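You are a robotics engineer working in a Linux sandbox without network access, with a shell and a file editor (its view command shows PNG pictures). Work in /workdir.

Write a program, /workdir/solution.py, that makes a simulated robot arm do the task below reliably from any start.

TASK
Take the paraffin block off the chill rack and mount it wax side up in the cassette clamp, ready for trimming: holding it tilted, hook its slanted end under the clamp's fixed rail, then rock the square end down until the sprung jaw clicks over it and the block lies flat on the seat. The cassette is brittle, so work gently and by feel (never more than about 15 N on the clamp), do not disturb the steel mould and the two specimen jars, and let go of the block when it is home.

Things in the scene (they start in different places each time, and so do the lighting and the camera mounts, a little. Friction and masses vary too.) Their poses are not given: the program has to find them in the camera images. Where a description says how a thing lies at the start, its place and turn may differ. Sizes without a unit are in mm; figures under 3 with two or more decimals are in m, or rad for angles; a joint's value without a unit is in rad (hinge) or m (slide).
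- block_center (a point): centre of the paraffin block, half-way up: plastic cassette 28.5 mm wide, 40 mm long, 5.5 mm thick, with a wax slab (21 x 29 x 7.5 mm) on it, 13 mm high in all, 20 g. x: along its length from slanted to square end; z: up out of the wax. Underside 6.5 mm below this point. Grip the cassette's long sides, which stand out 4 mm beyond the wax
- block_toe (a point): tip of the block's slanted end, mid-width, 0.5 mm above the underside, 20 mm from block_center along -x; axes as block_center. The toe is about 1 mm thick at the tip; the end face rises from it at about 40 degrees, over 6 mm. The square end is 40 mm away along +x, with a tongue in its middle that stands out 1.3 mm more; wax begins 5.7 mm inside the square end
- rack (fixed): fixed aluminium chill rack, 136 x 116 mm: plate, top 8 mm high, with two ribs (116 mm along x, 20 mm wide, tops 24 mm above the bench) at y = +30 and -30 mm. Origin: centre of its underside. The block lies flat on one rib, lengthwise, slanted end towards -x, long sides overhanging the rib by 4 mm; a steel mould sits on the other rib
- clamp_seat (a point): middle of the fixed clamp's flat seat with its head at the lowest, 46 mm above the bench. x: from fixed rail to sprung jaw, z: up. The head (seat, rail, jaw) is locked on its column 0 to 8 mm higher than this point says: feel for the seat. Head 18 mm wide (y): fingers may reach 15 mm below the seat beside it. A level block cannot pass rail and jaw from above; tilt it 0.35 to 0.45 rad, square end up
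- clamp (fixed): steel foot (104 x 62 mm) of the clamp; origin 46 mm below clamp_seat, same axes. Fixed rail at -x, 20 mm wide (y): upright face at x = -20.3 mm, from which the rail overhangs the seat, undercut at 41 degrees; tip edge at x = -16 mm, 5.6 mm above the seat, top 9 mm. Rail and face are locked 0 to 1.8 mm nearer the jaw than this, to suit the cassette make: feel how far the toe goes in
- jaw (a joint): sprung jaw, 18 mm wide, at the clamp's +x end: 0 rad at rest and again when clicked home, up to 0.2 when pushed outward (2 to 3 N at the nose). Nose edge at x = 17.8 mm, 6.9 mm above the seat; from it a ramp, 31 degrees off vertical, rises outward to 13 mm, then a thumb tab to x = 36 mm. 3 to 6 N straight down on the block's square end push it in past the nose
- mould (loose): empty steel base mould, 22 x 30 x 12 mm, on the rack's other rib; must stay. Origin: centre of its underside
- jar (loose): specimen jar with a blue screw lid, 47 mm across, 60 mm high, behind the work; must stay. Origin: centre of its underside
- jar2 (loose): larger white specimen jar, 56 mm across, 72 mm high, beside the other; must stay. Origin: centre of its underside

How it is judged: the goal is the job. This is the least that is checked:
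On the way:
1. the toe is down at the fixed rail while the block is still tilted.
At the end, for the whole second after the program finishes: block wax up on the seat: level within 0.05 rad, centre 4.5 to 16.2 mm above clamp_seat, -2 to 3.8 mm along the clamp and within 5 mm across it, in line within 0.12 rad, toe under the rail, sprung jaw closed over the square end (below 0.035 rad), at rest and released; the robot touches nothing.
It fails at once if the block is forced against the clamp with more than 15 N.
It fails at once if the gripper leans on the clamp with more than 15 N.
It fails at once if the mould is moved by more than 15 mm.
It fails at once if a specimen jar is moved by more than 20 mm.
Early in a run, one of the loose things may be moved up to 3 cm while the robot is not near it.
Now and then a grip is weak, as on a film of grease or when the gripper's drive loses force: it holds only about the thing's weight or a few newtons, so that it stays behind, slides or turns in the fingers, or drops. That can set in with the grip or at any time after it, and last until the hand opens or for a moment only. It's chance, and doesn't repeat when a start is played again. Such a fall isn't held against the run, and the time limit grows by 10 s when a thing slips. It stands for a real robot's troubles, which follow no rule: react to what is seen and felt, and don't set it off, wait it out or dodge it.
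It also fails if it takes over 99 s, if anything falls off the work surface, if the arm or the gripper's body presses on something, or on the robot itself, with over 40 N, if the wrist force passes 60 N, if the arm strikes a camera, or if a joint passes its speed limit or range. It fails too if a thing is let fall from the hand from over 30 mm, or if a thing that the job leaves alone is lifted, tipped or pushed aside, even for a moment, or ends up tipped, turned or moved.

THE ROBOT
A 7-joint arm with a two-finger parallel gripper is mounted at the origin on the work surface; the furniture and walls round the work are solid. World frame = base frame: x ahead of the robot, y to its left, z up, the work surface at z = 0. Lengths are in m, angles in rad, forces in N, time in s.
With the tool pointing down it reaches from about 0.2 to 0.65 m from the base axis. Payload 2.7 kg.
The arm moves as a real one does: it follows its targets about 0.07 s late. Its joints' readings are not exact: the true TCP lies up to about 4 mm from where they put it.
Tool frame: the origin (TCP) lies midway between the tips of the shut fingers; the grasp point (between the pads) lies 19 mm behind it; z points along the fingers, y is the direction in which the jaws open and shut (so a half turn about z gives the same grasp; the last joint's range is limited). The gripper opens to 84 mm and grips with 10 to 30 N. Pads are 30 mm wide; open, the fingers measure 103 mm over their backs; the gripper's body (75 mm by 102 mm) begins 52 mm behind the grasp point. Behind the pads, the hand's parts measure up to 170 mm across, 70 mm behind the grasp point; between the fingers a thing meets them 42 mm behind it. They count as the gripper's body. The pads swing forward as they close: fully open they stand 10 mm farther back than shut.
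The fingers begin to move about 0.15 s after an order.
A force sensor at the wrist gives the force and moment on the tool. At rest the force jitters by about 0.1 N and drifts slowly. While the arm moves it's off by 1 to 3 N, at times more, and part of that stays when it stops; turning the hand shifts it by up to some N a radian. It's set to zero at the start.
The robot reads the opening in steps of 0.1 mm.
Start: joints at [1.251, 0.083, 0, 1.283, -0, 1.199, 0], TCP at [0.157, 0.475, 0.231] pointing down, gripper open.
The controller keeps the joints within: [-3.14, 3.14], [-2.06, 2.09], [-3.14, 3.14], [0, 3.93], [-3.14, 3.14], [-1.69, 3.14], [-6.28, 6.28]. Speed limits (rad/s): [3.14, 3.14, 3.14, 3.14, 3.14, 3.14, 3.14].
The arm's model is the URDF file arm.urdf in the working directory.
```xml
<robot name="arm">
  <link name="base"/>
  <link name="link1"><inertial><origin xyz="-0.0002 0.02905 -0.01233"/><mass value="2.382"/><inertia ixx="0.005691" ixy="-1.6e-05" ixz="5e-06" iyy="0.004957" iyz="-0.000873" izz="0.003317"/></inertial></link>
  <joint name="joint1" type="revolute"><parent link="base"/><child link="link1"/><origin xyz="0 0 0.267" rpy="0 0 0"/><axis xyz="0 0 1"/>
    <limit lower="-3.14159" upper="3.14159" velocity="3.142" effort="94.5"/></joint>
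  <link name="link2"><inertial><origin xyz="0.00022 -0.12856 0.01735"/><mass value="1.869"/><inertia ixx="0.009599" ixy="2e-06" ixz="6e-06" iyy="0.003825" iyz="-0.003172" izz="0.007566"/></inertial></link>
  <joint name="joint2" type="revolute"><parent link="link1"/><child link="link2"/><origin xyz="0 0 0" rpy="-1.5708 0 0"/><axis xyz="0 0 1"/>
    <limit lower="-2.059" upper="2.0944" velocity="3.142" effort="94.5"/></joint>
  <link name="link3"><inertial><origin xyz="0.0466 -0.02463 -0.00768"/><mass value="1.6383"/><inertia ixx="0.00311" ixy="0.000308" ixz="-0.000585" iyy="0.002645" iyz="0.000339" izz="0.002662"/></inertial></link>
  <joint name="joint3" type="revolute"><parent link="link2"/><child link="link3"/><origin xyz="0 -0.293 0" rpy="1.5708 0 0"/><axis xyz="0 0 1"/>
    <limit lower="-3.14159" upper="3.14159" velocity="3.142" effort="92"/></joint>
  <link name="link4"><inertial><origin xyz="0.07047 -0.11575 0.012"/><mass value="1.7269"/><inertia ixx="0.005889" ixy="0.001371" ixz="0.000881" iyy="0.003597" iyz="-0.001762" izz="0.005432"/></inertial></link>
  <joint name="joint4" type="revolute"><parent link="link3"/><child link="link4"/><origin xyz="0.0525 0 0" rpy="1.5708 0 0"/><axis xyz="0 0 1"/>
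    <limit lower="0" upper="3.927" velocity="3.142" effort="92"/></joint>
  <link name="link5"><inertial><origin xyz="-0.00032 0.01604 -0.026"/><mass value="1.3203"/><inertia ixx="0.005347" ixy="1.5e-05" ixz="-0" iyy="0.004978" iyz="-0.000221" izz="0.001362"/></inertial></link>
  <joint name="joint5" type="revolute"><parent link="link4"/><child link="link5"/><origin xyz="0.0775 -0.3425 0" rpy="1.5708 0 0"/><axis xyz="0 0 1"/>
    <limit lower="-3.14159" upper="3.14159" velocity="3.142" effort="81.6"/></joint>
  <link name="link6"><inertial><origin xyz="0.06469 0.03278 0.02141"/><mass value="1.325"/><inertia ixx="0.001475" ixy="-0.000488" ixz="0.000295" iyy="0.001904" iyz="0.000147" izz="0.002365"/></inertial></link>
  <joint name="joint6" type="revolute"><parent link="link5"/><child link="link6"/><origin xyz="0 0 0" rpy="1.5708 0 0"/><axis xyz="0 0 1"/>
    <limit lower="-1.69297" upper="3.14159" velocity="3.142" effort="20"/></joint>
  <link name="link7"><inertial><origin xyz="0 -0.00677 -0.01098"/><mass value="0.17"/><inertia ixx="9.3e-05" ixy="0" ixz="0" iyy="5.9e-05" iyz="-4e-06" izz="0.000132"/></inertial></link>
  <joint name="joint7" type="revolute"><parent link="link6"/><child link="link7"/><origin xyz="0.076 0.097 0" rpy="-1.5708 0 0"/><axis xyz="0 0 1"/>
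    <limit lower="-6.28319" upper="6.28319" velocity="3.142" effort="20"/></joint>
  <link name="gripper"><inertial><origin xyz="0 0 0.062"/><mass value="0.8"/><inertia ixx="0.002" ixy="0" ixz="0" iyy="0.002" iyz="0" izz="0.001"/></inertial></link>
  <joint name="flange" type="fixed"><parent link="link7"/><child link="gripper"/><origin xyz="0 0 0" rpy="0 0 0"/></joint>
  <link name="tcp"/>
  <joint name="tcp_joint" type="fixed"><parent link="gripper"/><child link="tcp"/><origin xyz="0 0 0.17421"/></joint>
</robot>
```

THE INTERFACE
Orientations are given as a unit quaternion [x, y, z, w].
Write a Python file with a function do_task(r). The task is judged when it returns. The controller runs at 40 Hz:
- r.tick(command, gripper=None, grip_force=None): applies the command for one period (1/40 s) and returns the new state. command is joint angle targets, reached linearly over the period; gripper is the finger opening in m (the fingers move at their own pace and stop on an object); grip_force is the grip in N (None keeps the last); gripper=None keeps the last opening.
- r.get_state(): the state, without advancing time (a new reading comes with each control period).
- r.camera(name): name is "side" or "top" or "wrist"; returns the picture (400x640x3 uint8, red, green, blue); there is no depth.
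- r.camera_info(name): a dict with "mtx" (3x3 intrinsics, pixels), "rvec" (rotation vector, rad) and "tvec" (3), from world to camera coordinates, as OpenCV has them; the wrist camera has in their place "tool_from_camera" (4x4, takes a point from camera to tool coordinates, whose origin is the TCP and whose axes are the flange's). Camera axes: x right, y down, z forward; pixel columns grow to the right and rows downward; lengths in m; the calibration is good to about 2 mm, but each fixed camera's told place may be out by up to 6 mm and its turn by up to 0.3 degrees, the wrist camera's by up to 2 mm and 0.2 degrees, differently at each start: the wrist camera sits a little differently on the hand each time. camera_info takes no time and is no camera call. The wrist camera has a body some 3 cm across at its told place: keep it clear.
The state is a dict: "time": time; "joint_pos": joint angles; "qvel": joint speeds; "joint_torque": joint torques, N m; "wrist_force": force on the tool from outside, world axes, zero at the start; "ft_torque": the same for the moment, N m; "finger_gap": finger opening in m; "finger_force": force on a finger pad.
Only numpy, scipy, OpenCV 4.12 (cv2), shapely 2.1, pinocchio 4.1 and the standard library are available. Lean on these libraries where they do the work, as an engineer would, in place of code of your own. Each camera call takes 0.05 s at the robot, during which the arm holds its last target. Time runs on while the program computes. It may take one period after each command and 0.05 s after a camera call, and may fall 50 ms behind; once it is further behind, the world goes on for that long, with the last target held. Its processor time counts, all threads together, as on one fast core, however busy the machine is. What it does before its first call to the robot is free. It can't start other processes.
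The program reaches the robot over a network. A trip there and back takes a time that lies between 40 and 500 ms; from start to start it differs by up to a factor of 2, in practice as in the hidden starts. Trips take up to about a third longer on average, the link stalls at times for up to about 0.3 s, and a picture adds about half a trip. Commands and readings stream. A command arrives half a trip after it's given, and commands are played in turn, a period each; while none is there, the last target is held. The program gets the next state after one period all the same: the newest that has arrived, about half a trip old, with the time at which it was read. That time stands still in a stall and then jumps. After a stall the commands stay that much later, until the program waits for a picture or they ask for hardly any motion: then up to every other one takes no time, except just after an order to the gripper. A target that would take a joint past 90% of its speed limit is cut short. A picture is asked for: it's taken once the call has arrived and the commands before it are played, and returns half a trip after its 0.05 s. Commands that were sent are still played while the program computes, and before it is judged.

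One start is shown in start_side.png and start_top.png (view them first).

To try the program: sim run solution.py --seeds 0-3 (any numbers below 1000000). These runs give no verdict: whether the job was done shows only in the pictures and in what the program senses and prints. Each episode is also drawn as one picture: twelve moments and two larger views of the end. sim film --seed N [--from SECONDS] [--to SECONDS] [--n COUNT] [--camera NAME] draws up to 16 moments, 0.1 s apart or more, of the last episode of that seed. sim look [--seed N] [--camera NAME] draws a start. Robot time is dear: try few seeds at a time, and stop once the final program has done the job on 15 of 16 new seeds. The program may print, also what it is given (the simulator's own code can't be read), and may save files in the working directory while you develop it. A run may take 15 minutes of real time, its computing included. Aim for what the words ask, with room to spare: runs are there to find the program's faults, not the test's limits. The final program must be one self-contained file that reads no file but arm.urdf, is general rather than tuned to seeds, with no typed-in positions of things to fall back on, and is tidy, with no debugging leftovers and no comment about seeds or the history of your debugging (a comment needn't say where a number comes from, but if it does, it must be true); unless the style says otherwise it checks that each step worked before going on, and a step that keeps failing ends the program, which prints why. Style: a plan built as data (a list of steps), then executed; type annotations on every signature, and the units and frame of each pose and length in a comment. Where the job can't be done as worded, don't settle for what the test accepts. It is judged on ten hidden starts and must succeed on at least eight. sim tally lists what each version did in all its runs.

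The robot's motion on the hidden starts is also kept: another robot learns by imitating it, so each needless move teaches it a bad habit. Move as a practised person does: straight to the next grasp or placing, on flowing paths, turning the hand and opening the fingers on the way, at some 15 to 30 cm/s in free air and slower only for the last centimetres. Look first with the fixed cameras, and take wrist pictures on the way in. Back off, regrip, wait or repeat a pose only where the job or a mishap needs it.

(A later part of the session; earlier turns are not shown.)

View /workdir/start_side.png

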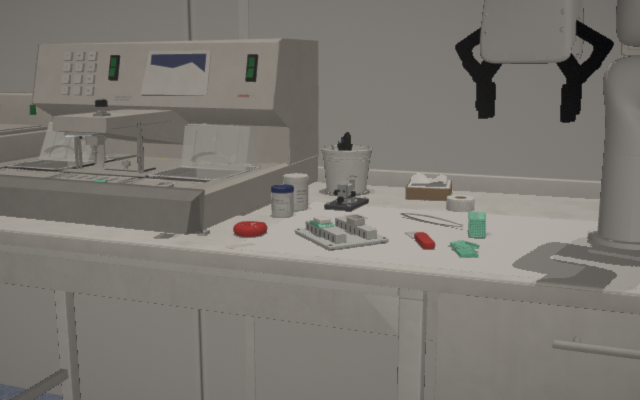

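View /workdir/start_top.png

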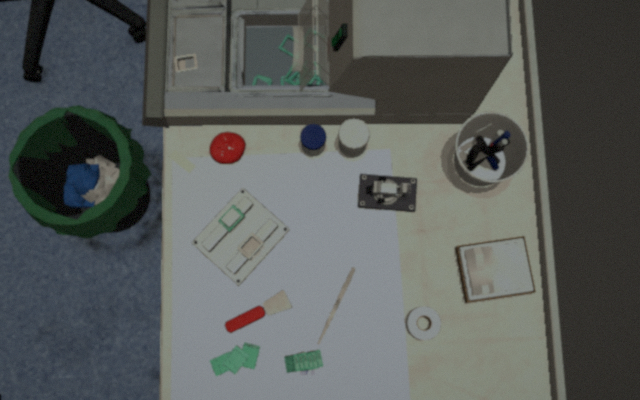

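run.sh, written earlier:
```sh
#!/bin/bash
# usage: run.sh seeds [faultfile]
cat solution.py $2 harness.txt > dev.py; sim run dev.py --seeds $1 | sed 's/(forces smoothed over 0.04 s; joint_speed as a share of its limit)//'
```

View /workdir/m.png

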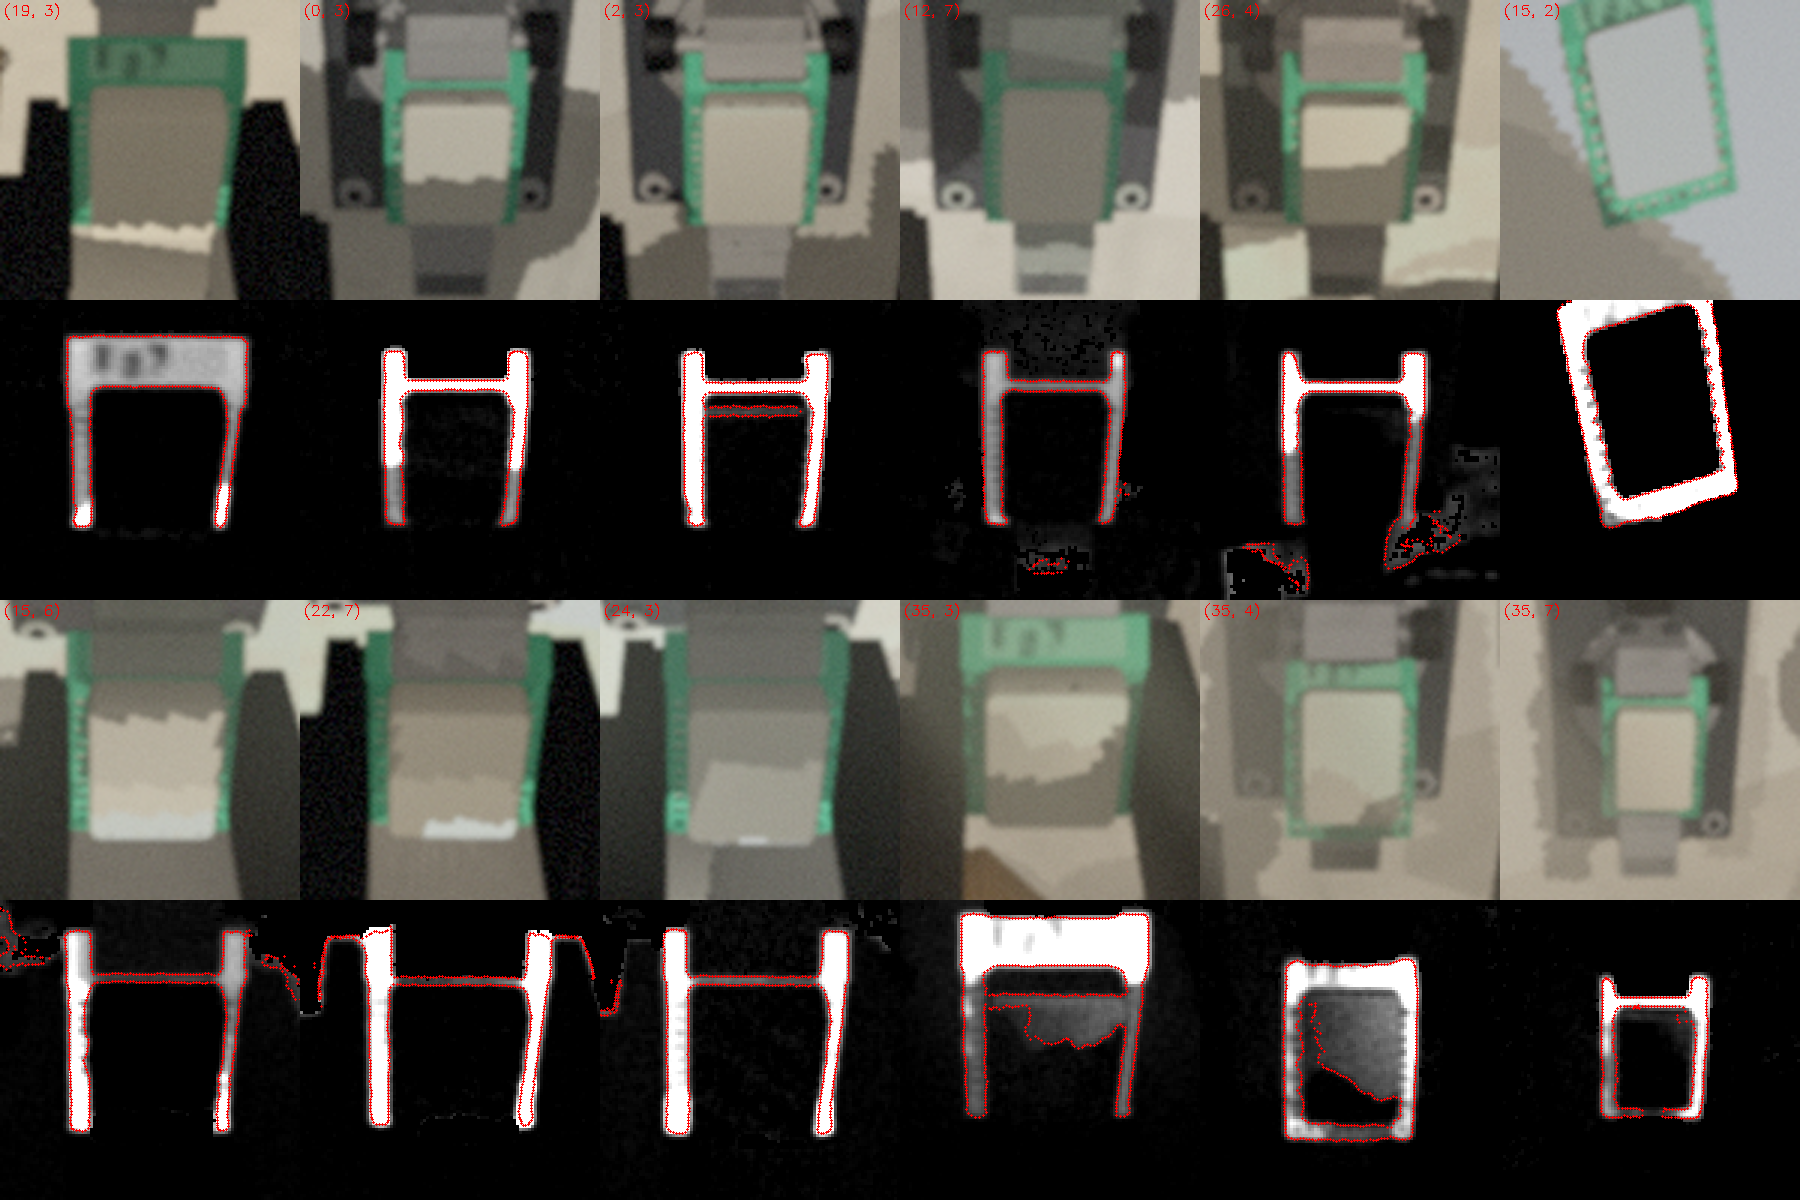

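```bash
cd /workdir && cat solution.py
```

```bash
cd /workdir && cat bench.py v19.py v7.py run.sh ed.py; cat harness.txt; ls
```

```text
"""Take the paraffin block off the chill rack and mount it in the cassette clamp.

Lengths are in m, angles in rad, forces in N and times in s; MM marks a figure written in mm.
A pose is a 4x4 matrix that takes points from its own frame to the frame named in its comment.

Frames:
  world  the robot's base: x ahead, y to the left, z up from the bench
  tool   the TCP: z along the fingers, y across the jaws, the wrist camera on the +x side
  block  the block's centre: x from the slanted to the square end, z out of the wax
  toe    the block's axes, at the lower edge of its slanted end
  clamp  the middle of the underside of the clamp's foot: x from the rail to the jaw, z up
  seat   the clamp's axes, at the middle of the seat with the head at its lowest
"""
from __future__ import annotations

import itertools
from collections import Counter, deque
from dataclasses import dataclass
from typing import Any, Callable, Optional, Sequence

import cv2
import numpy as np
import pinocchio as pin
from scipy.interpolate import BSpline
from scipy.ndimage import gaussian_filter1d, map_coordinates
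from scipy.optimize import least_squares

cv2.setNumThreads(1)

Array = np.ndarray
MM = 1e-3
DT = 1 / 40  # s, one control period


class Mishap(Exception):
    """A step did not do what it should; the message says what was seen or felt."""


class Dropped(Mishap):
    """The block is no longer between the fingers."""


# ---------------------------------------------------------------------------------------- geometry

def pose(xyz: Sequence[float] = (0, 0, 0), yaw: float = 0.0, tilt: float = 0.0) -> Array:
    """Pose at xyz (m, parent frame), turned by yaw about z, with its +x end raised by tilt."""
    frame = np.eye(4)
    frame[:3, :3] = pin.rpy.rpyToMatrix(0.0, -float(tilt), float(yaw))
    frame[:3, 3] = xyz
    return frame


def inv(frame: Array) -> Array:
    return np.linalg.inv(frame)


def apply(frame: Array, points: Array) -> Array:
    """Take points (m, ... x 3) from the pose's own frame to its parent's."""
    return points @ frame[:3, :3].T + frame[:3, 3]


def yaw_of(frame: Array) -> float:
    return float(np.arctan2(frame[1, 0], frame[0, 0]))


def tilt_of(frame: Array) -> float:
    return float(np.arcsin(frame[2, 0]))


def nudged(frame: Array, step: Array) -> Array:
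    """The pose moved by step: a shift (m) and a rotation vector (rad) in its own axes."""
    return frame @ pin.SE3(pin.exp3(step[3:]), step[:3]).homogeneous


def ease(share: Array | float) -> Array:
    """Smooth rise from 0 to 1."""
    share = np.clip(share, 0.0, 1.0)
    return share * share * (3 - 2 * share)


HALF_TURN = pose(yaw=np.pi)                 # about a frame's own z

# Corners of the block's two parts as the camera sees them (m, block frame).
CASSETTE = MM * np.array([(x, y, z) for y in (-14.25, 14.25)
                          for x, z in ((-20, -6.5), (-20, -5.5), (-14.6, -1), (19.9, -1), (19.9, -6.5))])
WAX = MM * np.array([(x, y, -1) for x in (-14.15, 14.4) for y in (-10.35, 10.35)]
                    + [(x, y, 6.5) for x in (-13.7, 14.4) for y in (-10.55, 10.55)])
HALF_HEIGHT = 6.5 * MM                      # m, from the block's centre to its underside
TOE = pose((-20 * MM, 0, -HALF_HEIGHT))     # toe in the block frame
HOLE_PITCH = 3 * MM                         # m, along block y, of the holes at the square end
RIB_TOP = 24 * MM                           # m, world z

SEAT = pose((0, 0, 46 * MM))                # seat in the clamp frame
FOOT = MM * np.array(list(itertools.product((-52, 52), (-31, 31), (2.5, 8.5))))  # m, clamp frame: its corners
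KNOB = MM * np.array([-35, 0, 22])          # m, clamp frame: the black knob behind the rail
HEAD_TRAVEL = 8 * MM                        # m, along seat z

# The hand holds the block with its camera on the toe's side.
GRIP_DEPTH = 6 * MM                         # m, of the fingertips below the block's underside
GRASP = pose((0, 0, -HALF_HEIGHT - GRIP_DEPTH)) @ np.diag([-1.0, 1, -1, 1])  # tool in the block frame
GRIP_FORCE = 20.0                           # N
OPEN_GAP = 46 * MM                          # m, between the pads: clears the block and the mould
CASSETTE_GAP = (26 * MM, 30 * MM)           # m, between the pads with the cassette's sides in them
EMPTY_GAP = 18 * MM                         # m, between the pads: too little even for the wax
LOOK_HEIGHT = 50 * MM                       # m, world z above the grasp, for pictures of the block
IN_HAND_SPREAD = np.array([10 * MM, 10 * MM, 10 * MM, 1e-4, 0.2, 1e-4])  # m and rad, block axes: how it can slip
CLEAR_HEIGHT = 90 * MM                      # m, world z of the TCP: above the clamp and the jars

HOOK_TILT = 0.43                            # rad, square end up
LANDING_X = -11.0 * MM                      # m, seat x of the toe: clear of both rail and jaw
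SIGHT_TOE = pose((LANDING_X, 0, 47 * MM), tilt=0.24)                      # toe in the seat frame
HOVER_TOE = pose((LANDING_X, 0, HEAD_TRAVEL + 2.5 * MM), tilt=HOOK_TILT)  # toe in the seat frame

FREE_SPEED = 0.28                           # m/s
NEAR_SPEED = 0.10                           # m/s
FEEL_SPEED = 3.2 * MM                       # m/s, towards a contact
TURN_SPEED = 1.0                            # rad/s, on average
CONTACT_LIMIT = 11.0                        # N, at which work on the clamp is broken off
BUMP_LIMIT = 12.0                           # N, at which a move in free air is broken off


# ------------------------------------------------------------------------------------------ vision

# Undoes the cameras' gamma: in linear light a blurred edge keeps its place whatever lies behind it.
LINEAR_LIGHT = np.float32(np.linspace(0, 1, 256) ** 2.2)
GREEN_LEVEL = 0.055  # least greenness of the cassette


@dataclass
class View:
    """A picture, with the 3x4 matrix that takes world points (m) to its pixels."""
    image: Array
    matrix: Array

    def project(self, points: Array) -> Array:
        """Pixels (column, row) of points (m, world)."""
        rays = points @ self.matrix[:, :3].T + self.matrix[:, 3]
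        return rays[..., :2] / rays[..., 2:]

    def ground(self, pixel: Array, height: float) -> Array:
        """The point (m, world) at world z = height that is seen at a pixel."""
        plane = np.c_[self.matrix[:, :2], self.matrix[:, 2:] @ (height, 1)]
        x, y, scale = np.linalg.solve(plane, np.r_[pixel, 1])
        return np.array([x / scale, y / scale, height])

    def flat(self, frame: Array, half: Sequence[int], pitch: float) -> Array:
        """Plan view of the xy plane of frame (world): half pixels each way, pitch m apart."""
        grid = np.array([[pitch, 0, -half[0] * pitch], [0, pitch, -half[1] * pitch], [0, 0, 0], [0, 0, 1]])
        return cv2.warpPerspective(self.image, self.matrix @ frame @ grid, (2 * half[0] + 1, 2 * half[1] + 1),
                                   flags=cv2.INTER_LINEAR | cv2.WARP_INVERSE_MAP,
                                   borderMode=cv2.BORDER_REPLICATE)


@dataclass
class Patch:
    """A green region of a picture."""
    mask: Array
    border: Array   # pixels, points on its edge
    visible: Array  # mask of where nothing known stands in front of it


@dataclass
class Fit:
    """A block pose (world) and how well it explains a patch, from 0 to 1."""
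    block: Array
    quality: float


def greenness(image: Array) -> tuple[Array, Array]:
    """Green less red, as a share of the light on pale things, and the same where the hue is the cassette's.

    It is 0 on grey, and from about 0.1 in shadow to 0.6 in full light on the cassette. Glare, which
    adds to all three colours, cancels out.
    """
    light = cv2.GaussianBlur(cv2.LUT(image, LINEAR_LIGHT), (0, 0), 0.7)
    sample = light[::4, ::4].reshape(-1, 3) + 1e-3
    pale = sample[sample[:, 1] >= np.median(sample[:, 1])]
    red, green, blue = cv2.split(light * (np.median(pale[:, 1:2] / pale, axis=0) / np.median(pale[:, 1])))
    excess = green - red
    return excess, np.maximum(excess, 0) * (blue - red < 0.85 * excess)


def find_frame(view: View, height: float, outer: Array, inner: Array,
               measure: Callable[[Array], Array]) -> tuple[Array, float]:
    """Search the arm's reach, at world z = height, for a rectangular frame in which measure is high.

    outer and inner are the frame's half sizes (m). Returns its pose (world; good to a half
    turn) and the correlation there.
    """
    pitch, half = 2 * MM, (140, 190)  # m per pixel; pixels along world x and y
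    area = pose((0.43, 0, height))    # middle of the searched area in the world frame
    plan = measure(view.flat(area, half, pitch))
    radius = int(np.linalg.norm(outer) / pitch) + 3
    rows, columns = np.mgrid[-radius:radius + 1, -radius:radius + 1]
    cells = pitch * np.dstack([columns, rows, 0 * rows])  # m, world axes
    variance = cv2.blur(plan * plan, rows.shape) - cv2.blur(plan, rows.shape) ** 2
    contrast = np.sqrt(variance[radius:-radius, radius:-radius] + 0.01 ** 2)  # plain areas must not match
    best = (area, -1.0)
    for yaw in np.arange(0, np.pi, np.pi / 36):
        local = np.abs(apply(pose(yaw=-yaw), cells)[..., :2])
        whole, hole = (np.clip((size - local) / pitch + 0.5, 0, 1).prod(2) for size in (outer, inner))
        template = cv2.GaussianBlur(np.float32(whole - hole), (0, 0), 0.8)
        covariance = cv2.matchTemplate(plan, template - template.mean(), cv2.TM_CCORR) / template.size
        _, score, _, at = cv2.minMaxLoc(covariance / (contrast * template.std()))
        if score > best[1]:
            best = area @ pose((*(np.add(at, radius) - half) * pitch, 0), yaw), score
    return best


def spot_block(view: View) -> Array:
    """Rough block pose (world; good to a half turn) from above: a green frame round the wax."""
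    block, score = find_frame(view, RIB_TOP + HALF_HEIGHT, MM * np.array([20, 14.3]), MM * np.array([14.5, 10.5]),
                              lambda plan: greenness(plan)[1])
    if score < 0.55:
        raise Mishap("the top camera does not show the block")
    return block


def spot_clamp(view: View) -> Array:
    """Rough clamp pose (world) from above: a dark foot, with the black knob at the rail's end."""
    def darkness(plan: Array) -> Array:
        grey = plan.mean(2)
        return -np.clip(grey / np.percentile(grey, 75), 0.45, 0.7).astype(np.float32)

    foot, score = find_frame(view, 10 * MM, MM * np.array([52, 31]), MM * np.array([12, 6]), darkness)
    if score < 0.55:
        raise Mishap("the top camera does not show the clamp")
    ends = [pose((*foot[:2, 3], 0), yaw_of(foot) + turn) for turn in (0, np.pi)]  # clamp poses, world
    return min(ends, key=lambda clamp: view.flat(clamp @ pose(KNOB), (2, 3), MM).mean())


def green_patches(view: View, near: Array, reach: float, screen: Optional[Array] = None) -> list[Patch]:
    """Block-sized groups of green within reach (m) of the point near (m, world), the nearest first.

    screen holds the corners (m, world) of a convex thing that may hide part of them.
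    """
    excess, green = greenness(view.image)
    green = np.uint8(green > np.maximum(GREEN_LEVEL, 0.3 * cv2.dilate(green, np.ones((5, 5), np.uint8))))
    green = cv2.morphologyEx(green, cv2.MORPH_CLOSE, np.ones((3, 3), np.uint8))
    visible = np.ones_like(green)
    if screen is not None:
        cv2.fillConvexPoly(visible, np.int32(16 * outline(view, np.eye(4), screen)), 0, shift=4)
    count, labels, stats, centres = cv2.connectedComponentsWithStats(green)
    distance = {label: np.linalg.norm(view.ground(centres[label], near[2]) - near)  # m
                for label in range(1, count) if 20 < stats[label, cv2.CC_STAT_AREA] < 6000}
    span = np.linalg.norm(view.project(near + 36 * MM * np.eye(3)) - view.project(near), axis=1).max()  # pixels
    left, patches = sorted(distance, key=distance.get), []
    while left and distance[left[0]] < reach:
        group = [label for label in left if np.linalg.norm(centres[label] - centres[left[0]]) < span]
        left = [label for label in left if label not in group]
        mask = np.uint8(np.isin(labels, group))
        border = border_of(mask, excess)
        border = border[map_coordinates(visible, border.T[::-1], order=0) > 0]
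        if len(border) > 60:
            patches.append(Patch(mask & visible, border, visible))
    return patches


def steepest(field: Array, rays: Array) -> Array:
    """On each ray (a row of evenly spaced pixels), the point at which field falls most steeply."""
    fall = -np.gradient(map_coordinates(field, (rays[..., 1], rays[..., 0]), order=1), axis=1)
    weight = np.clip(fall - 0.5 * fall.max(1, keepdims=True), 0, None) + 1e-9
    return (rays * weight[..., None]).sum(1) / weight.sum(1, keepdims=True)


def border_of(mask: Array, excess: Array) -> Array:
    """Points (pixels) on a mask's border, each moved to where the green falls off most steeply."""
    across = np.arange(-2.0, 3.1, 0.25)  # pixels, outward
    points = [np.empty((0, 2))]
    for contour in cv2.findContours(mask, cv2.RETR_LIST, cv2.CHAIN_APPROX_NONE)[0]:
        if len(contour) < 24:
            continue
        line = gaussian_filter1d(contour[:, 0].astype(float), 1.5, axis=0, mode="wrap")
        tangent = np.roll(line, -1, 0) - np.roll(line, 1, 0)
        outward = tangent[:, ::-1] * (-1, 1) / (np.linalg.norm(tangent, axis=1, keepdims=True) + 1e-9)
        points.append(steepest(excess, line[:, None] + across[:, None] * outward[:, None]))
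    return np.vstack(points)


def outline(view: View, frame: Array, solid: Array) -> Array:
    """Silhouette (pixels) of a convex solid, whose corners (m) are given in frame (world)."""
    corners = view.project(apply(frame, solid))
    return corners[cv2.convexHull(np.float32(corners), returnPoints=False)[:, 0]]


def beyond(polygon: Array, points: Array) -> Array:
    """How far each point lies outside a convex polygon (pixels; negative inside)."""
    side = np.roll(polygon, -1, 0) - polygon
    normal = side[:, ::-1] * (1, -1) / (np.linalg.norm(side, axis=1, keepdims=True) + 1e-9)
    return (points @ normal.T - (normal * polygon).sum(1)).max(1)


def fit_block(view: View, patch: Patch, guess: Array, spread: Array, width: float) -> Fit:
    """Fit the cassette's outline, less the wax's, to a patch.

    guess is a block pose (world); spread is how far it may be out, as a step for nudged;
    width (m) is as much of the cassette's width as can be seen.
    """
    cassette = np.clip(CASSETTE, (-1, -width / 2, -1), (1, width / 2, 1))

    def middle(points: Array) -> Array:
        return view.ground((points.min(0) + points.max(0)) / 2, guess[2, 3])

    def misfit(step: Array) -> Array:
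        block, points = nudged(start, step * spread), patch.border[::2]
        return np.maximum(beyond(outline(view, block, cassette), points), -beyond(outline(view, block, WAX), points))

    def cost(step: Array, scale: float) -> Array:
        error = misfit(step)
        return np.r_[np.sign(error) * scale * np.sqrt(np.log1p((error / scale) ** 2)), step]
< truncated lines 311-658 >
... - squeeze) > 4.0 or abs(self.arm.gap - gap) > 1.5 * MM:
            raise Mishap(f"the grip changed from {squeeze:.0f} to {self.arm.squeeze:.0f} N")

    def locate(self, view: View) -> None:
        """Update the block's pose from a wrist picture."""
        place, yaw = self.block[:3, 3], yaw_of(self.block)  # m and rad, world
        if self.racked:
            patches = green_patches(view, place, 60 * MM)
            guesses = [pose((*place[:2], RIB_TOP + HALF_HEIGHT), yaw + turn) for turn in (0, 0.5, -0.5)]
            spread = np.array([10 * MM, 10 * MM, 3 * MM, 1e-4, 1e-4, 0.3])  # m and rad, block axes
        else:
            patches = green_patches(view, place, 150 * MM, self.rail)[:2]
            guesses = [pose(place, yaw + turn, tilt) for tilt in (0, 0.35) for turn in (0, 0.8, -0.8, 1.6)]
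            spread = np.array([20 * MM, 20 * MM, 30 * MM, 0.1, 0.2, 0.5])  # m and rad, block axes
        fit = best_fit(view, patches, guesses, spread)
        if fit is None:
            if patches:  # the next look is aimed at what green there is
                self.block = pose(view.ground(patches[0].border.mean(0), place[2]), yaw)
            raise Mishap("the wrist camera does not show the block lying wax up")
        # The two ends have nearly the same outline: the one nearer the camera tells them apart.
        block = fit.block @ HALF_TURN if fit.block[:3, 0] @ self.arm.target[:3, 0] > 0 else fit.block
        self.block = block @ HALF_TURN if shows_holes(view, block) else block
        self.hooked = self.over_seat(self.block) and toe_hidden(view, self.block)

    def see_held(self, view: View, spread: Array = IN_HAND_SPREAD) -> Array:
        """The block's pose (tool frame) in a wrist picture taken while it is held."""
        self.check_grip()
        expected = self.arm.target @ self.held  # world
        fit = best_fit(view, green_patches(view, expected[:3, 3], 40 * MM, self.rail),
                       [expected @ pose(tilt=tilt) for tilt in (0, 0.3, -0.3)], spread,
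                       width=max(self.arm.gap, CASSETTE_GAP[0]))  # the pads hide its very edges
        if fit is None:
            raise Mishap("the wrist camera does not show the block in the fingers")
        return inv(self.arm.target) @ fit.block

    def toe_on_seat(self) -> bool:
        """Whether the block lies in line with the clamp, its toe on the seat."""
        toe = inv(self.seat) @ self.block @ TOE  # seat frame
        x, y, z = toe[:3, 3]                     # m, seat frame
        down = self.hooked or (tilt_of(toe) > 0.22 and -23 * MM < x < -5 * MM and abs(z) < HEAD_TRAVEL + 3 * MM)
        return bool(self.clamp_sighted and down and abs(y) < 5 * MM and abs(yaw_of(toe)) < 0.15)

    def survey(self) -> None:
        """Find the block and the clamp roughly, with the top camera."""
        view = self.arm.top_view()
        self.clamp, block = spot_clamp(view), spot_block(view)
        # Its ends look alike from there: the first look is taken with the camera on the near side.
        onward = self.clamp[:2, 0] + block[:2, 3] / np.linalg.norm(block[:2, 3])  # direction, world
        self.block = block if block[:2, 0] @ onward > 0 else block @ HALF_TURN

    def inspect(self) -> None:
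        """Bring the open hand over the block and locate it with the wrist camera."""
        for _ in range(3):
            self.arm.glide(self.look_pose, FREE_SPEED, gap=OPEN_GAP)
            self.locate(self.arm.wrist_view())
            offset = inv(self.arm.target) @ self.look_pose  # tool frame
            if np.linalg.norm(offset[:2, 3]) < 20 * MM and abs(yaw_of(offset)) < 0.4:
                self.on_seat = self.toe_on_seat()
                return
        raise Mishap("the pictures of the block do not agree")

    def grip(self) -> None:
        """Go down round the cassette's long sides and close on them."""
        arm = self.arm
        self.level = not self.on_seat and abs(tilt_of(self.block)) < 0.04
        if self.on_seat:  # the closing fingers will bring it into line with the clamp
            x, _, z = (inv(self.seat) @ self.block)[:3, 3]  # m, seat frame
            self.block = self.seat @ pose((x, 0, z), tilt=tilt_of(self.block))
            self.flat_at = min(tilt_of(self.block) / 7, 0.04)  # pictures overstate its tilt there
        elif abs(self.block[2, 1]) < 0.1:  # so small a lean to one side is the picture's error
            self.block = pose(self.block[:3, 3], yaw_of(self.block), 0.0 if self.level else tilt_of(self.block))
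        off_centre = (GRASP @ self.held)[1, 3]  # m, block y: the camera's error, known once the block was held
        grasp = self.block @ pose((0, -off_centre, 0)) @ GRASP  # tool, world
        feel = not self.racked and self.block[2, 3] < RIB_TOP   # the fingertips will meet what it lies on
        goal = pose((0, 0, GRIP_DEPTH + 5 * MM if feel else 0)) @ grasp  # tool, world
        drop = arm.target[2, 3] - goal[2, 3]  # m, world z
        via = [goal[:3, 3] + share * drop * self.block[:3, 2] for share in (0.75, 0.5)]  # m, world
        arm.glide(goal, NEAR_SPEED, via, turn=(0.0, 0.6))
        if feel and Touch(arm, pose(grasp[:3, 3], yaw_of(self.block)), np.eye(4)).descend(0.0):
            arm.glide(pose((0, 0, 1.4 * MM)) @ arm.tool, NEAR_SPEED)  # the pads swing forward as they close
        self.held, self.racked = inv(arm.target) @ self.block, False
        arm.wait_for(lambda: arm.firm or arm.gap < EMPTY_GAP, 2.0, gap=0.0)
        self.check_firm()

    def carry(self) -> None:
        """Lift the block straight off, and swing it to above the clamp."""
        point = self.held @ TOE  # tool frame
        start, goal = self.arm.target @ point, self.seat @ SIGHT_TOE  # world
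        # Points in m, world: up to where the fingertips clear everything, then across.
        cruise = max(CLEAR_HEIGHT + 2 * GRIP_DEPTH, start[2, 3])
        above = np.r_[start[:2, 3], cruise]
        via = [(start[:3, 3] + above) / 2, above, np.r_[(above + goal[:3, 3])[:2] / 2, cruise]]
        if self.hooked:  # askew under the rail: out at a slant, between the rail's lip and the jaw's ramp
            via = [start[:3, 3] + self.seat[:3, :3] @ (10 * MM, 0, rise) for rise in (15 * MM, 30 * MM)]
        speed = NEAR_SPEED / 2 if self.hooked else FREE_SPEED
        self.arm.glide(goal, speed, via, point, turn=(0.15, 1.0), watch=self.check_grip)

    def sight(self) -> None:
        """Locate the clamp and the block in the fingers in one picture, so that camera errors cancel."""
        self.sighted_grip = (self.arm.squeeze, self.arm.gap)
        view = self.arm.wrist_view()
        clamp = None if self.clamp_sighted else fit_clamp(view, self.clamp)
        if clamp is not None:
            self.clamp, self.clamp_sighted = clamp, True
        held = self.see_held(view)  # tool frame
        if self.level and abs(tilt_of(inv(self.held) @ held)) < 0.035:
            # It has not turned since it lay level, which gives its tilt better than a picture does.
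            held = self.see_held(view, IN_HAND_SPREAD * (1, 1, 1, 1, 1e-3, 1))
        self.held = held
        if not self.clamp_sighted:
            raise Mishap("the wrist camera does not show the clamp's foot")

    def lower(self) -> None:
        """Tilt the block and bring its toe to just above the highest that the seat can be."""
        point, goal = self.held @ TOE, self.seat @ HOVER_TOE  # tool frame; world
        drop = (self.arm.target @ point)[2, 3] - goal[2, 3]   # m, world z
        via = [goal[:3, 3] + (0, 0, share * drop) for share in (0.65, 0.45)]  # m, world
        self.arm.glide(goal, NEAR_SPEED / 2, via, point, turn=(0.0, 0.9), watch=self.check_unchanged)

    def feel_seat(self) -> None:
        """Lower the toe until it meets the seat."""
        # Until the block rests on the clamp, even a weak grip is kept so as to set it down.
        watch = self.check_firm if self.on_seat else self.check_grip
        touch = self.touch = Touch(self.arm, self.seat, self.held @ TOE, watch)
        if not touch.descend(touch.z - 3.5 * MM if self.on_seat else -3.5 * MM):
            raise Mishap("the seat was not felt")
        self.seat_z = touch.at[2]

    def hook(self) -> None:
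        """Slide the toe lightly along the seat until the rail stops it."""
        touch = self.touch
        touch.watch = self.check_firm
        for time in np.arange(0, 9, DT):
            lead = np.interp(time, (3.5, 7), (1.45 * MM, 2.6 * MM))  # m, seat x; grows if the rail is not felt
            touch.x = min(touch.x, max(touch.x - FEEL_SPEED * DT, touch.at[0] - lead))
            touch.press(0.05 * MM, 0.15 * MM)
            touch.step()
            friction = 0.5 * max(touch.force[2], 0.0)  # N
            if touch.at[0] < -13 * MM and touch.force[0] - friction > 1.6:
                return
            if touch.at[0] < -22 * MM or touch.at[2] < self.seat_z - 2 * MM:
                break
        raise Mishap("the rail was not felt")

    def check_hold(self) -> None:
        """See that the block has not turned in the fingers: rocked too far, it would lever on the clamp."""
        moved = inv(self.held) @ self.see_held(self.arm.wrist_view())  # block frame
        if abs(tilt_of(moved)) > 0.07 or np.linalg.norm(moved[:3, 3]) > 3 * MM:
            raise Mishap(f"the block moved in the fingers: {np.linalg.norm(moved[:3, 3]) / MM:.1f} mm, "
                         f"{tilt_of(moved):.2f} rad")
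        self.flat_at = max(-tilt_of(moved) - 0.015, 0.0)  # less than 0.015 rad is the picture's noise

    def rock(self) -> None:
        """Turn the block level about its toe, keeping the toe down and against the rail."""
        touch = self.touch
        tilt, deepest = touch.tilt, touch.at[0] - 4.5 * MM  # rad; m, seat x
        count = int((0.8 + abs(tilt) / 0.25) / DT)
        for share in ease(np.arange(1, count + 1) / count):
            touch.tilt = tilt + share * (self.flat_at - tilt)
            touch.x += np.clip(max(touch.at[0] - 0.9 * MM, deepest) - touch.x, -3 * MM * DT, 3 * MM * DT)
            touch.press(0.35 * MM, 0.9 * MM)
            touch.step()

    def release(self) -> None:
        """Open the fingers and draw them up, clear of the block."""
        arm = self.arm
        self.block = arm.target @ self.held
        if not arm.wait_for(lambda: arm.gap > CASSETTE_GAP[1], 3.0, gap=OPEN_GAP):
            raise Mishap("the fingers do not open")
        arm.glide(self.look_pose, 1.5 * NEAR_SPEED, [arm.target[:3, 3] + (0, 0, 25 * MM)], turn=(0.3, 1.0))

    def confirm(self) -> None:
        """See that the block is under the rail and level, as it can only be with the jaw closed over it."""
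        self.locate(self.arm.wrist_view())
        block = inv(self.seat) @ self.block  # seat frame
        y = block[1, 3]                      # m, across the clamp
        if not self.hooked:
            raise Mishap("the toe is not under the rail")
        if not -0.12 < tilt_of(block) < 0.02:
            raise Mishap(f"the block is not home: tilted {tilt_of(block):.2f} rad")
        if abs(y) > 4 * MM or abs(yaw_of(block)) > 0.1:
            raise Mishap(f"the block is out of line: {y / MM:.1f} mm, {yaw_of(block):.2f} rad")

    def let_go(self) -> None:
        """Recovery: leave the block where it rests or, if it is gone, expect it below where it was lost."""
        self.racked, self.lowest_look = False, CLEAR_HEIGHT
        if self.arm.gap > EMPTY_GAP:
            self.release()
            return
        below = self.seat[2, 3] + HEAD_TRAVEL if self.over_seat(self.block) else RIB_TOP  # m, world z
        self.block = pose((*self.block[:2, 3], min(self.block[2, 3], below + HALF_HEIGHT)), yaw_of(self.block))
        rise = max(CLEAR_HEIGHT - self.arm.target[2, 3], 0.0)  # m, world z
        self.arm.glide(self.look_pose, FREE_SPEED, [self.arm.target[:3, 3] + (0, 0, rise)], gap=OPEN_GAP)

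    def look_wider(self) -> None:
        """Recovery: take the next picture of the block from higher up."""
        self.racked, self.lowest_look = False, max(self.arm.target[2, 3], CLEAR_HEIGHT) + 30 * MM

    def rise(self) -> None:
        """Recovery: keep hold of the block and lift it a little."""
        self.arm.glide(pose((0, 0, 12 * MM)) @ self.arm.target, NEAR_SPEED)

    def keep_clear(self) -> None:
        """Recovery: lift the block a little if it has come near the clamp."""
        if (inv(self.seat) @ self.arm.target @ self.held @ TOE)[2, 3] < 30 * MM:
            self.rise()

    def nothing(self) -> None:
        """Recovery where there is nothing to put right."""


# -------------------------------------------------------------------------------------------- plan

@dataclass(frozen=True)
class Recovery:
    action: Callable[[Job], None]
    resume: str  # the step to go on from


@dataclass(frozen=True)
class Step:
    name: str
    action: Callable[[Job], None]
    recovery: Recovery
    skip_on_seat: bool = False  # not needed for a block that was gripped with its toe on the seat


REGRIP = Recovery(Job.let_go, resume="inspect")
PLAN = [
    Step("survey", Job.survey, Recovery(Job.nothing, resume="survey")),
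    Step("inspect", Job.inspect, Recovery(Job.look_wider, resume="inspect")),
    Step("grip", Job.grip, REGRIP),
    Step("carry", Job.carry, Recovery(Job.rise, resume="carry"), skip_on_seat=True),
    Step("sight", Job.sight, Recovery(Job.rise, resume="sight"), skip_on_seat=True),
    Step("lower", Job.lower, Recovery(Job.keep_clear, resume="sight"), skip_on_seat=True),
    Step("feel seat", Job.feel_seat, REGRIP),
    Step("hook", Job.hook, REGRIP),
    Step("check hold", Job.check_hold, REGRIP, skip_on_seat=True),
    Step("rock", Job.rock, Recovery(Job.let_go, resume="confirm")),
    Step("release", Job.release, Recovery(Job.nothing, resume="release")),
    Step("confirm", Job.confirm, Recovery(Job.nothing, resume="inspect")),
]
MAX_FAILURES = 4  # of any one step


def execute(plan: Sequence[Step], job: Job) -> None:
    """Run the steps in order, recovering from mishaps until one step has failed too often."""
    names = [step.name for step in plan]
    failures: Counter[str] = Counter()
    index = 0
    while index < len(plan):
        step = plan[index]
        try:
            if not (step.skip_on_seat and job.on_seat):
                step.action(job)
            index += 1
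        except Mishap as mishap:
            failures[step.name] += 1
            print(f"{job.arm.state['time']:.1f} s, {step.name}: {mishap}")
            if failures[step.name] >= MAX_FAILURES:
                raise Mishap(f"'{step.name}' keeps failing: {mishap}") from mishap
            recovery = REGRIP if isinstance(mishap, Dropped) else step.recovery
            recovery.action(job)
            index = names.index(recovery.resume)


def do_task(r: Any) -> None:
    try:
        execute(PLAN, Job(Arm(r)))
        print("The block is mounted.")
    except Mishap as mishap:
        print(f"Stopped: {mishap}")
```

```text
import sys,pickle,types,importlib,numpy as np,cv2,collections
S=importlib.import_module(sys.argv[1]); A=float(sys.argv[2]); part=sys.argv[3] if len(sys.argv)>3 else 'bc'
np.set_printoptions(precision=2,suppress=True,linewidth=170)
rng=np.random.default_rng(1); yy,xx=np.mgrid[:400,:640]
def glare(im,c):
    if A==0: return im
    L=(im/255.)**2.2; s=L[::4,::4].reshape(-1,3); pale=np.median(s[s[:,1]>=np.median(s[:,1])],0)
    c=c+rng.uniform(-45,45,2); g=A*(rng.uniform(0,.3)+np.exp(-((xx-c[0])**2+(yy-c[1])**2)/(2*rng.uniform(35,60)**2)))
    return np.uint8(np.clip(255*(L+g[...,None]*pale)**(1/2.2)+rng.normal(0,1.5,im.shape),0,255))
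R=collections.defaultdict(list); F=collections.defaultdict(list); Q=[]
o=S.fit_block
def fb(*a): r=o(*a); Q.append(r.quality); return r
S.fit_block=fb
for e in pickle.load(open('bench.pkl','rb')):
    V=e['V']; T=e['truth']; v=S.View(V['image'],V['matrix']); kind='rack' if e['k']==1 else V['step']
    if e['clamp'] is not None and 'c' in part:
        for rep in range(3):
            C=S.fit_clamp(S.View(glare(v.image,v.project(e['clamp'][:3,3])),v.matrix),V['clamp'])
            if C is None: F['clamp'].append(e['n'])
            else: d=S.inv(e['clamp'])@C; R['clamp'].append(np.r_[d[:3,3]*1e3,0,1])
    if 'b' not in part or (T is None and A>0): continue
    if T is not None: v=S.View(glare(v.image,v.project(T[:3,3])),v.matrix)
    j=S.Job(types.SimpleNamespace(target=V['tool'],tool=V['tool'],gap=.0276)); j.__dict__.update(e['st']); Q.clear()
    try:
        if kind in('sight','check hold'): B=V['tool']@j.see_held(v)
        else: j.locate(v); B=j.block
    except S.Mishap: B=None
    if T is None:
        print(e['n'],e['k'],kind,round(max(Q,default=0),2),B is not None and (((S.GRASP@S.inv(V['tool'])@B) if kind in('sight','check hold') else S.inv(j.seat)@B)[:3,3]*1e3,round(S.tilt_of(B),3),j.hooked)); continue
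    if B is None: F[kind].append((e['n'],e['k'],round(max(Q,default=0),2))); continue
    d=S.inv(T)@B
    if abs(S.yaw_of(d))>1: F[kind].append((e['n'],e['k'],'flip')); continue
    if kind=='confirm' and not j.hooked: F[kind].append((e['n'],e['k'],'unhooked'))
    R[kind].append(np.r_[d[:3,3]*1e3,100*S.tilt_of(d),max(Q)])
print('==',*sys.argv[1:])
for k in R: X=np.array(R[k]); print(k,len(X),'mean',X.mean(0),'sd',X.std(0)[:4],'max',abs(X).max(0)[:4],'minq',X[:,4].min().round(2),'FAIL',F[k])
from solution import *
import pickle,sys
B={(e['n'],e['k']):e for e in pickle.load(open('bench.pkl','rb'))}; out=[]
for key in eval(sys.argv[1]):
    e=B[key]; V=e['V']; v=View(V['image'],V['matrix']); b=e['truth'] if e['truth'] is not None else V['tool']@V['held'] if V['step'] in('sight','check hold') else V['block']
    P=green_patches(v,b[:3,3],.06); x0,y0=np.maximum(v.project(b[:3,3]).astype(int)-50,0); K=3
    im=cv2.resize(v.image[y0:y0+100,x0:x0+100,::-1],None,fx=K,fy=K,interpolation=cv2.INTER_CUBIC); cv2.putText(im,str(key),(3,15),0,.5,(0,0,255))
    g=greenness(v.image)[1][y0:y0+100,x0:x0+100]; gm=cv2.cvtColor(cv2.resize(np.uint8(np.clip(g*900,0,255)),None,fx=K,fy=K,interpolation=0),8)
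    if P:
        for q in np.int32((P[0].border-(x0,y0)+.5)*K): cv2.circle(gm,tuple(map(int,q)),1,(0,0,255),-1)
    out.append(np.vstack([im,gm]))
while len(out)%6: out.append(out[0]*0)
cv2.imwrite('m.png',np.vstack([np.hstack(out[i:i+6]) for i in range(0,len(out),6)]))
from solution import *
import pickle,glob
D=pickle.load(open(sorted(glob.glob('d/p0*'))[0],'rb')); ci=D['top'][1]
Mx=ci['mtx']@np.c_[cv2.Rodrigues(ci['rvec'])[0],ci['tvec']]
import solution, time
o=solution.find_frame; sc=[]
def ff(*a): r=o(*a); sc.append(round(r[1],2)); return r
solution.find_frame=ff
ims=[]
for i in list(range(1,7))+list(range(9,45)):
    v=View(cv2.imread(f'pics/look_{i}.png')[:,:,::-1].copy(),Mx); sc.clear(); t=time.time()
    try: c=spot_clamp(v); b=spot_block(v)
    except Mishap as e: print(i,e,sc); continue
    easy=c[:2,0]+b[:2,3]/np.linalg.norm(b[:2,3])
    if b[:2,0]@easy<0: b=b@pose(yaw=np.pi)
    k=[round(float(v.flat(c@pose(yaw=a)@pose(KNOB),(2,3),MM).mean())) for a in (0,np.pi)]
    print(i,sc,np.round(b[:2,3],3),round(yaw_of(b),2),np.round(c[:2,3],3),round(yaw_of(c),2),k,round(b[:2,0]@easy/np.linalg.norm(easy),2),round(time.time()-t,2))
#!/bin/bash
# usage: run.sh seeds [faultfile]
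cat solution.py $2 harness.txt > dev.py; sim run dev.py --seeds $1 | sed 's/(forces smoothed over 0.04 s; joint_speed as a share of its limit)//'
s=open('solution.py').read()
def rep(a,b):
    global s
    assert s.count(a)==1,(s.count(a),a); s=s.replace(a,b)
def between(a,b,new):
    global s
    i=s.index(a); j=s.index(b,i); s=s[:i]+new+s[j:]
def save(): open('solution.py','w').write(s)


# ---- development recorder
import pickle, time as _t, dataclasses
np.set_printoptions(precision=2, suppress=True, linewidth=160)
class Rec:
    def __init__(s, r): s.r=r; s.log=[]; s.marks=[]; s.views=[]; s.hook=None
    def tick(s,q,g=None,f=None):
        if s.hook: q,g,f=s.hook(s,q,g,f)
        st=s.r.tick(q,g,f); s.log.append((np.array(q),st)); return st
    def __getattr__(s,n): return getattr(s.r,n)
_do=do_task
def do_task(r):
    global PLAN
    rec=Rec(r); J={}; rec.J=J; rec.hook=globals().get('FAULT')
    for nm in ('wrist_view','top_view'):
        def mk(o):
            def f(a):
                v=o(a); rec.views.append(dict(step=rec.marks[-1][1],image=v.image,matrix=v.matrix,tool=a.target,meas=a.tool,**{k:getattr(J['j'],k) for k in('block','clamp','held','racked','seat_z')})); return v
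            return f
        setattr(Arm,nm,mk(getattr(Arm,nm)))
    sh=Job.see_held
    def sh2(j,*a):
        o=sh(j,*a); m=inv(j.held)@o; J['mv']=f'{m[:3,3]*1e3} {tilt_of(m):.3f}'; return o
    Job.see_held=sh2
    def wrap(st):
        def f(j):
            J['j']=j; rec.marks.append((len(rec.log),st.name)); st.action(j); t=j.arm.state['time']; n=st.name; x=''
            if n=='inspect': x=f'{j.block[:3,3]*1e3} yaw {yaw_of(j.block):.2f} tilt {tilt_of(j.block):.2f} on_seat {j.on_seat}'
            if n=='sight': h=GRASP@j.held; x=f'clamp {j.clamp[:3,3]*1e3} {yaw_of(j.clamp):.2f} held {h[:3,3]*1e3} {tilt_of(h):.3f}'
            if n in('feel seat','hook','rock'): x=f'{j.touch.at*1e3}'
            if n=='check hold': x=str(J.get('mv'))
            if n=='confirm': b=inv(j.seat)@j.block; x=f'{b[:3,3]*1e3-(0,0,j.seat_z*1e3+6.5)} tilt {tilt_of(b):.3f} yaw {yaw_of(b):.3f}'
            print(f'{t:.1f} {n} {x}',end='\n' if n in('inspect','sight','rock','confirm') else ' | ')
        return dataclasses.replace(st,action=f)
    PLAN=[wrap(s) for s in PLAN]
    try: _do(rec)
    finally:
        j=J['j']; fn=f'/workdir/d/r_{_t.time():.3f}.pkl'; print(fn)
        pickle.dump(dict(log=rec.log,marks=rec.marks,views=rec.views,seat=j.seat,held=j.held,block=j.block),open(fn,'wb'))
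arm.urdf
bench.pkl
bench.py
d
dev.py
ed.py
f.txt
fault.txt
fin1.txt
harness.txt
m.png
m0.png
m1.png
mkbench.py
o1
o1.6.txt
o1.8.txt
o1.txt
o2
o2.2.txt
o3
o4
old2.py
old_bolts.py
p0.py
p1.py
p2.py
pics
plot.py
run.sh
see.py
solution.py
start_side.png
start_top.png
sv.py
tr.py
tr2.py
v0.py
v1.py
v10.py
v11.py
v12.py
v13.py
v14.py
v15.py
v16.py
v17.py
v18.py
v19.py
v2.py
v3.py
v4.py
v5.py
v6.py
v7.py
v8.py
v9.py
```

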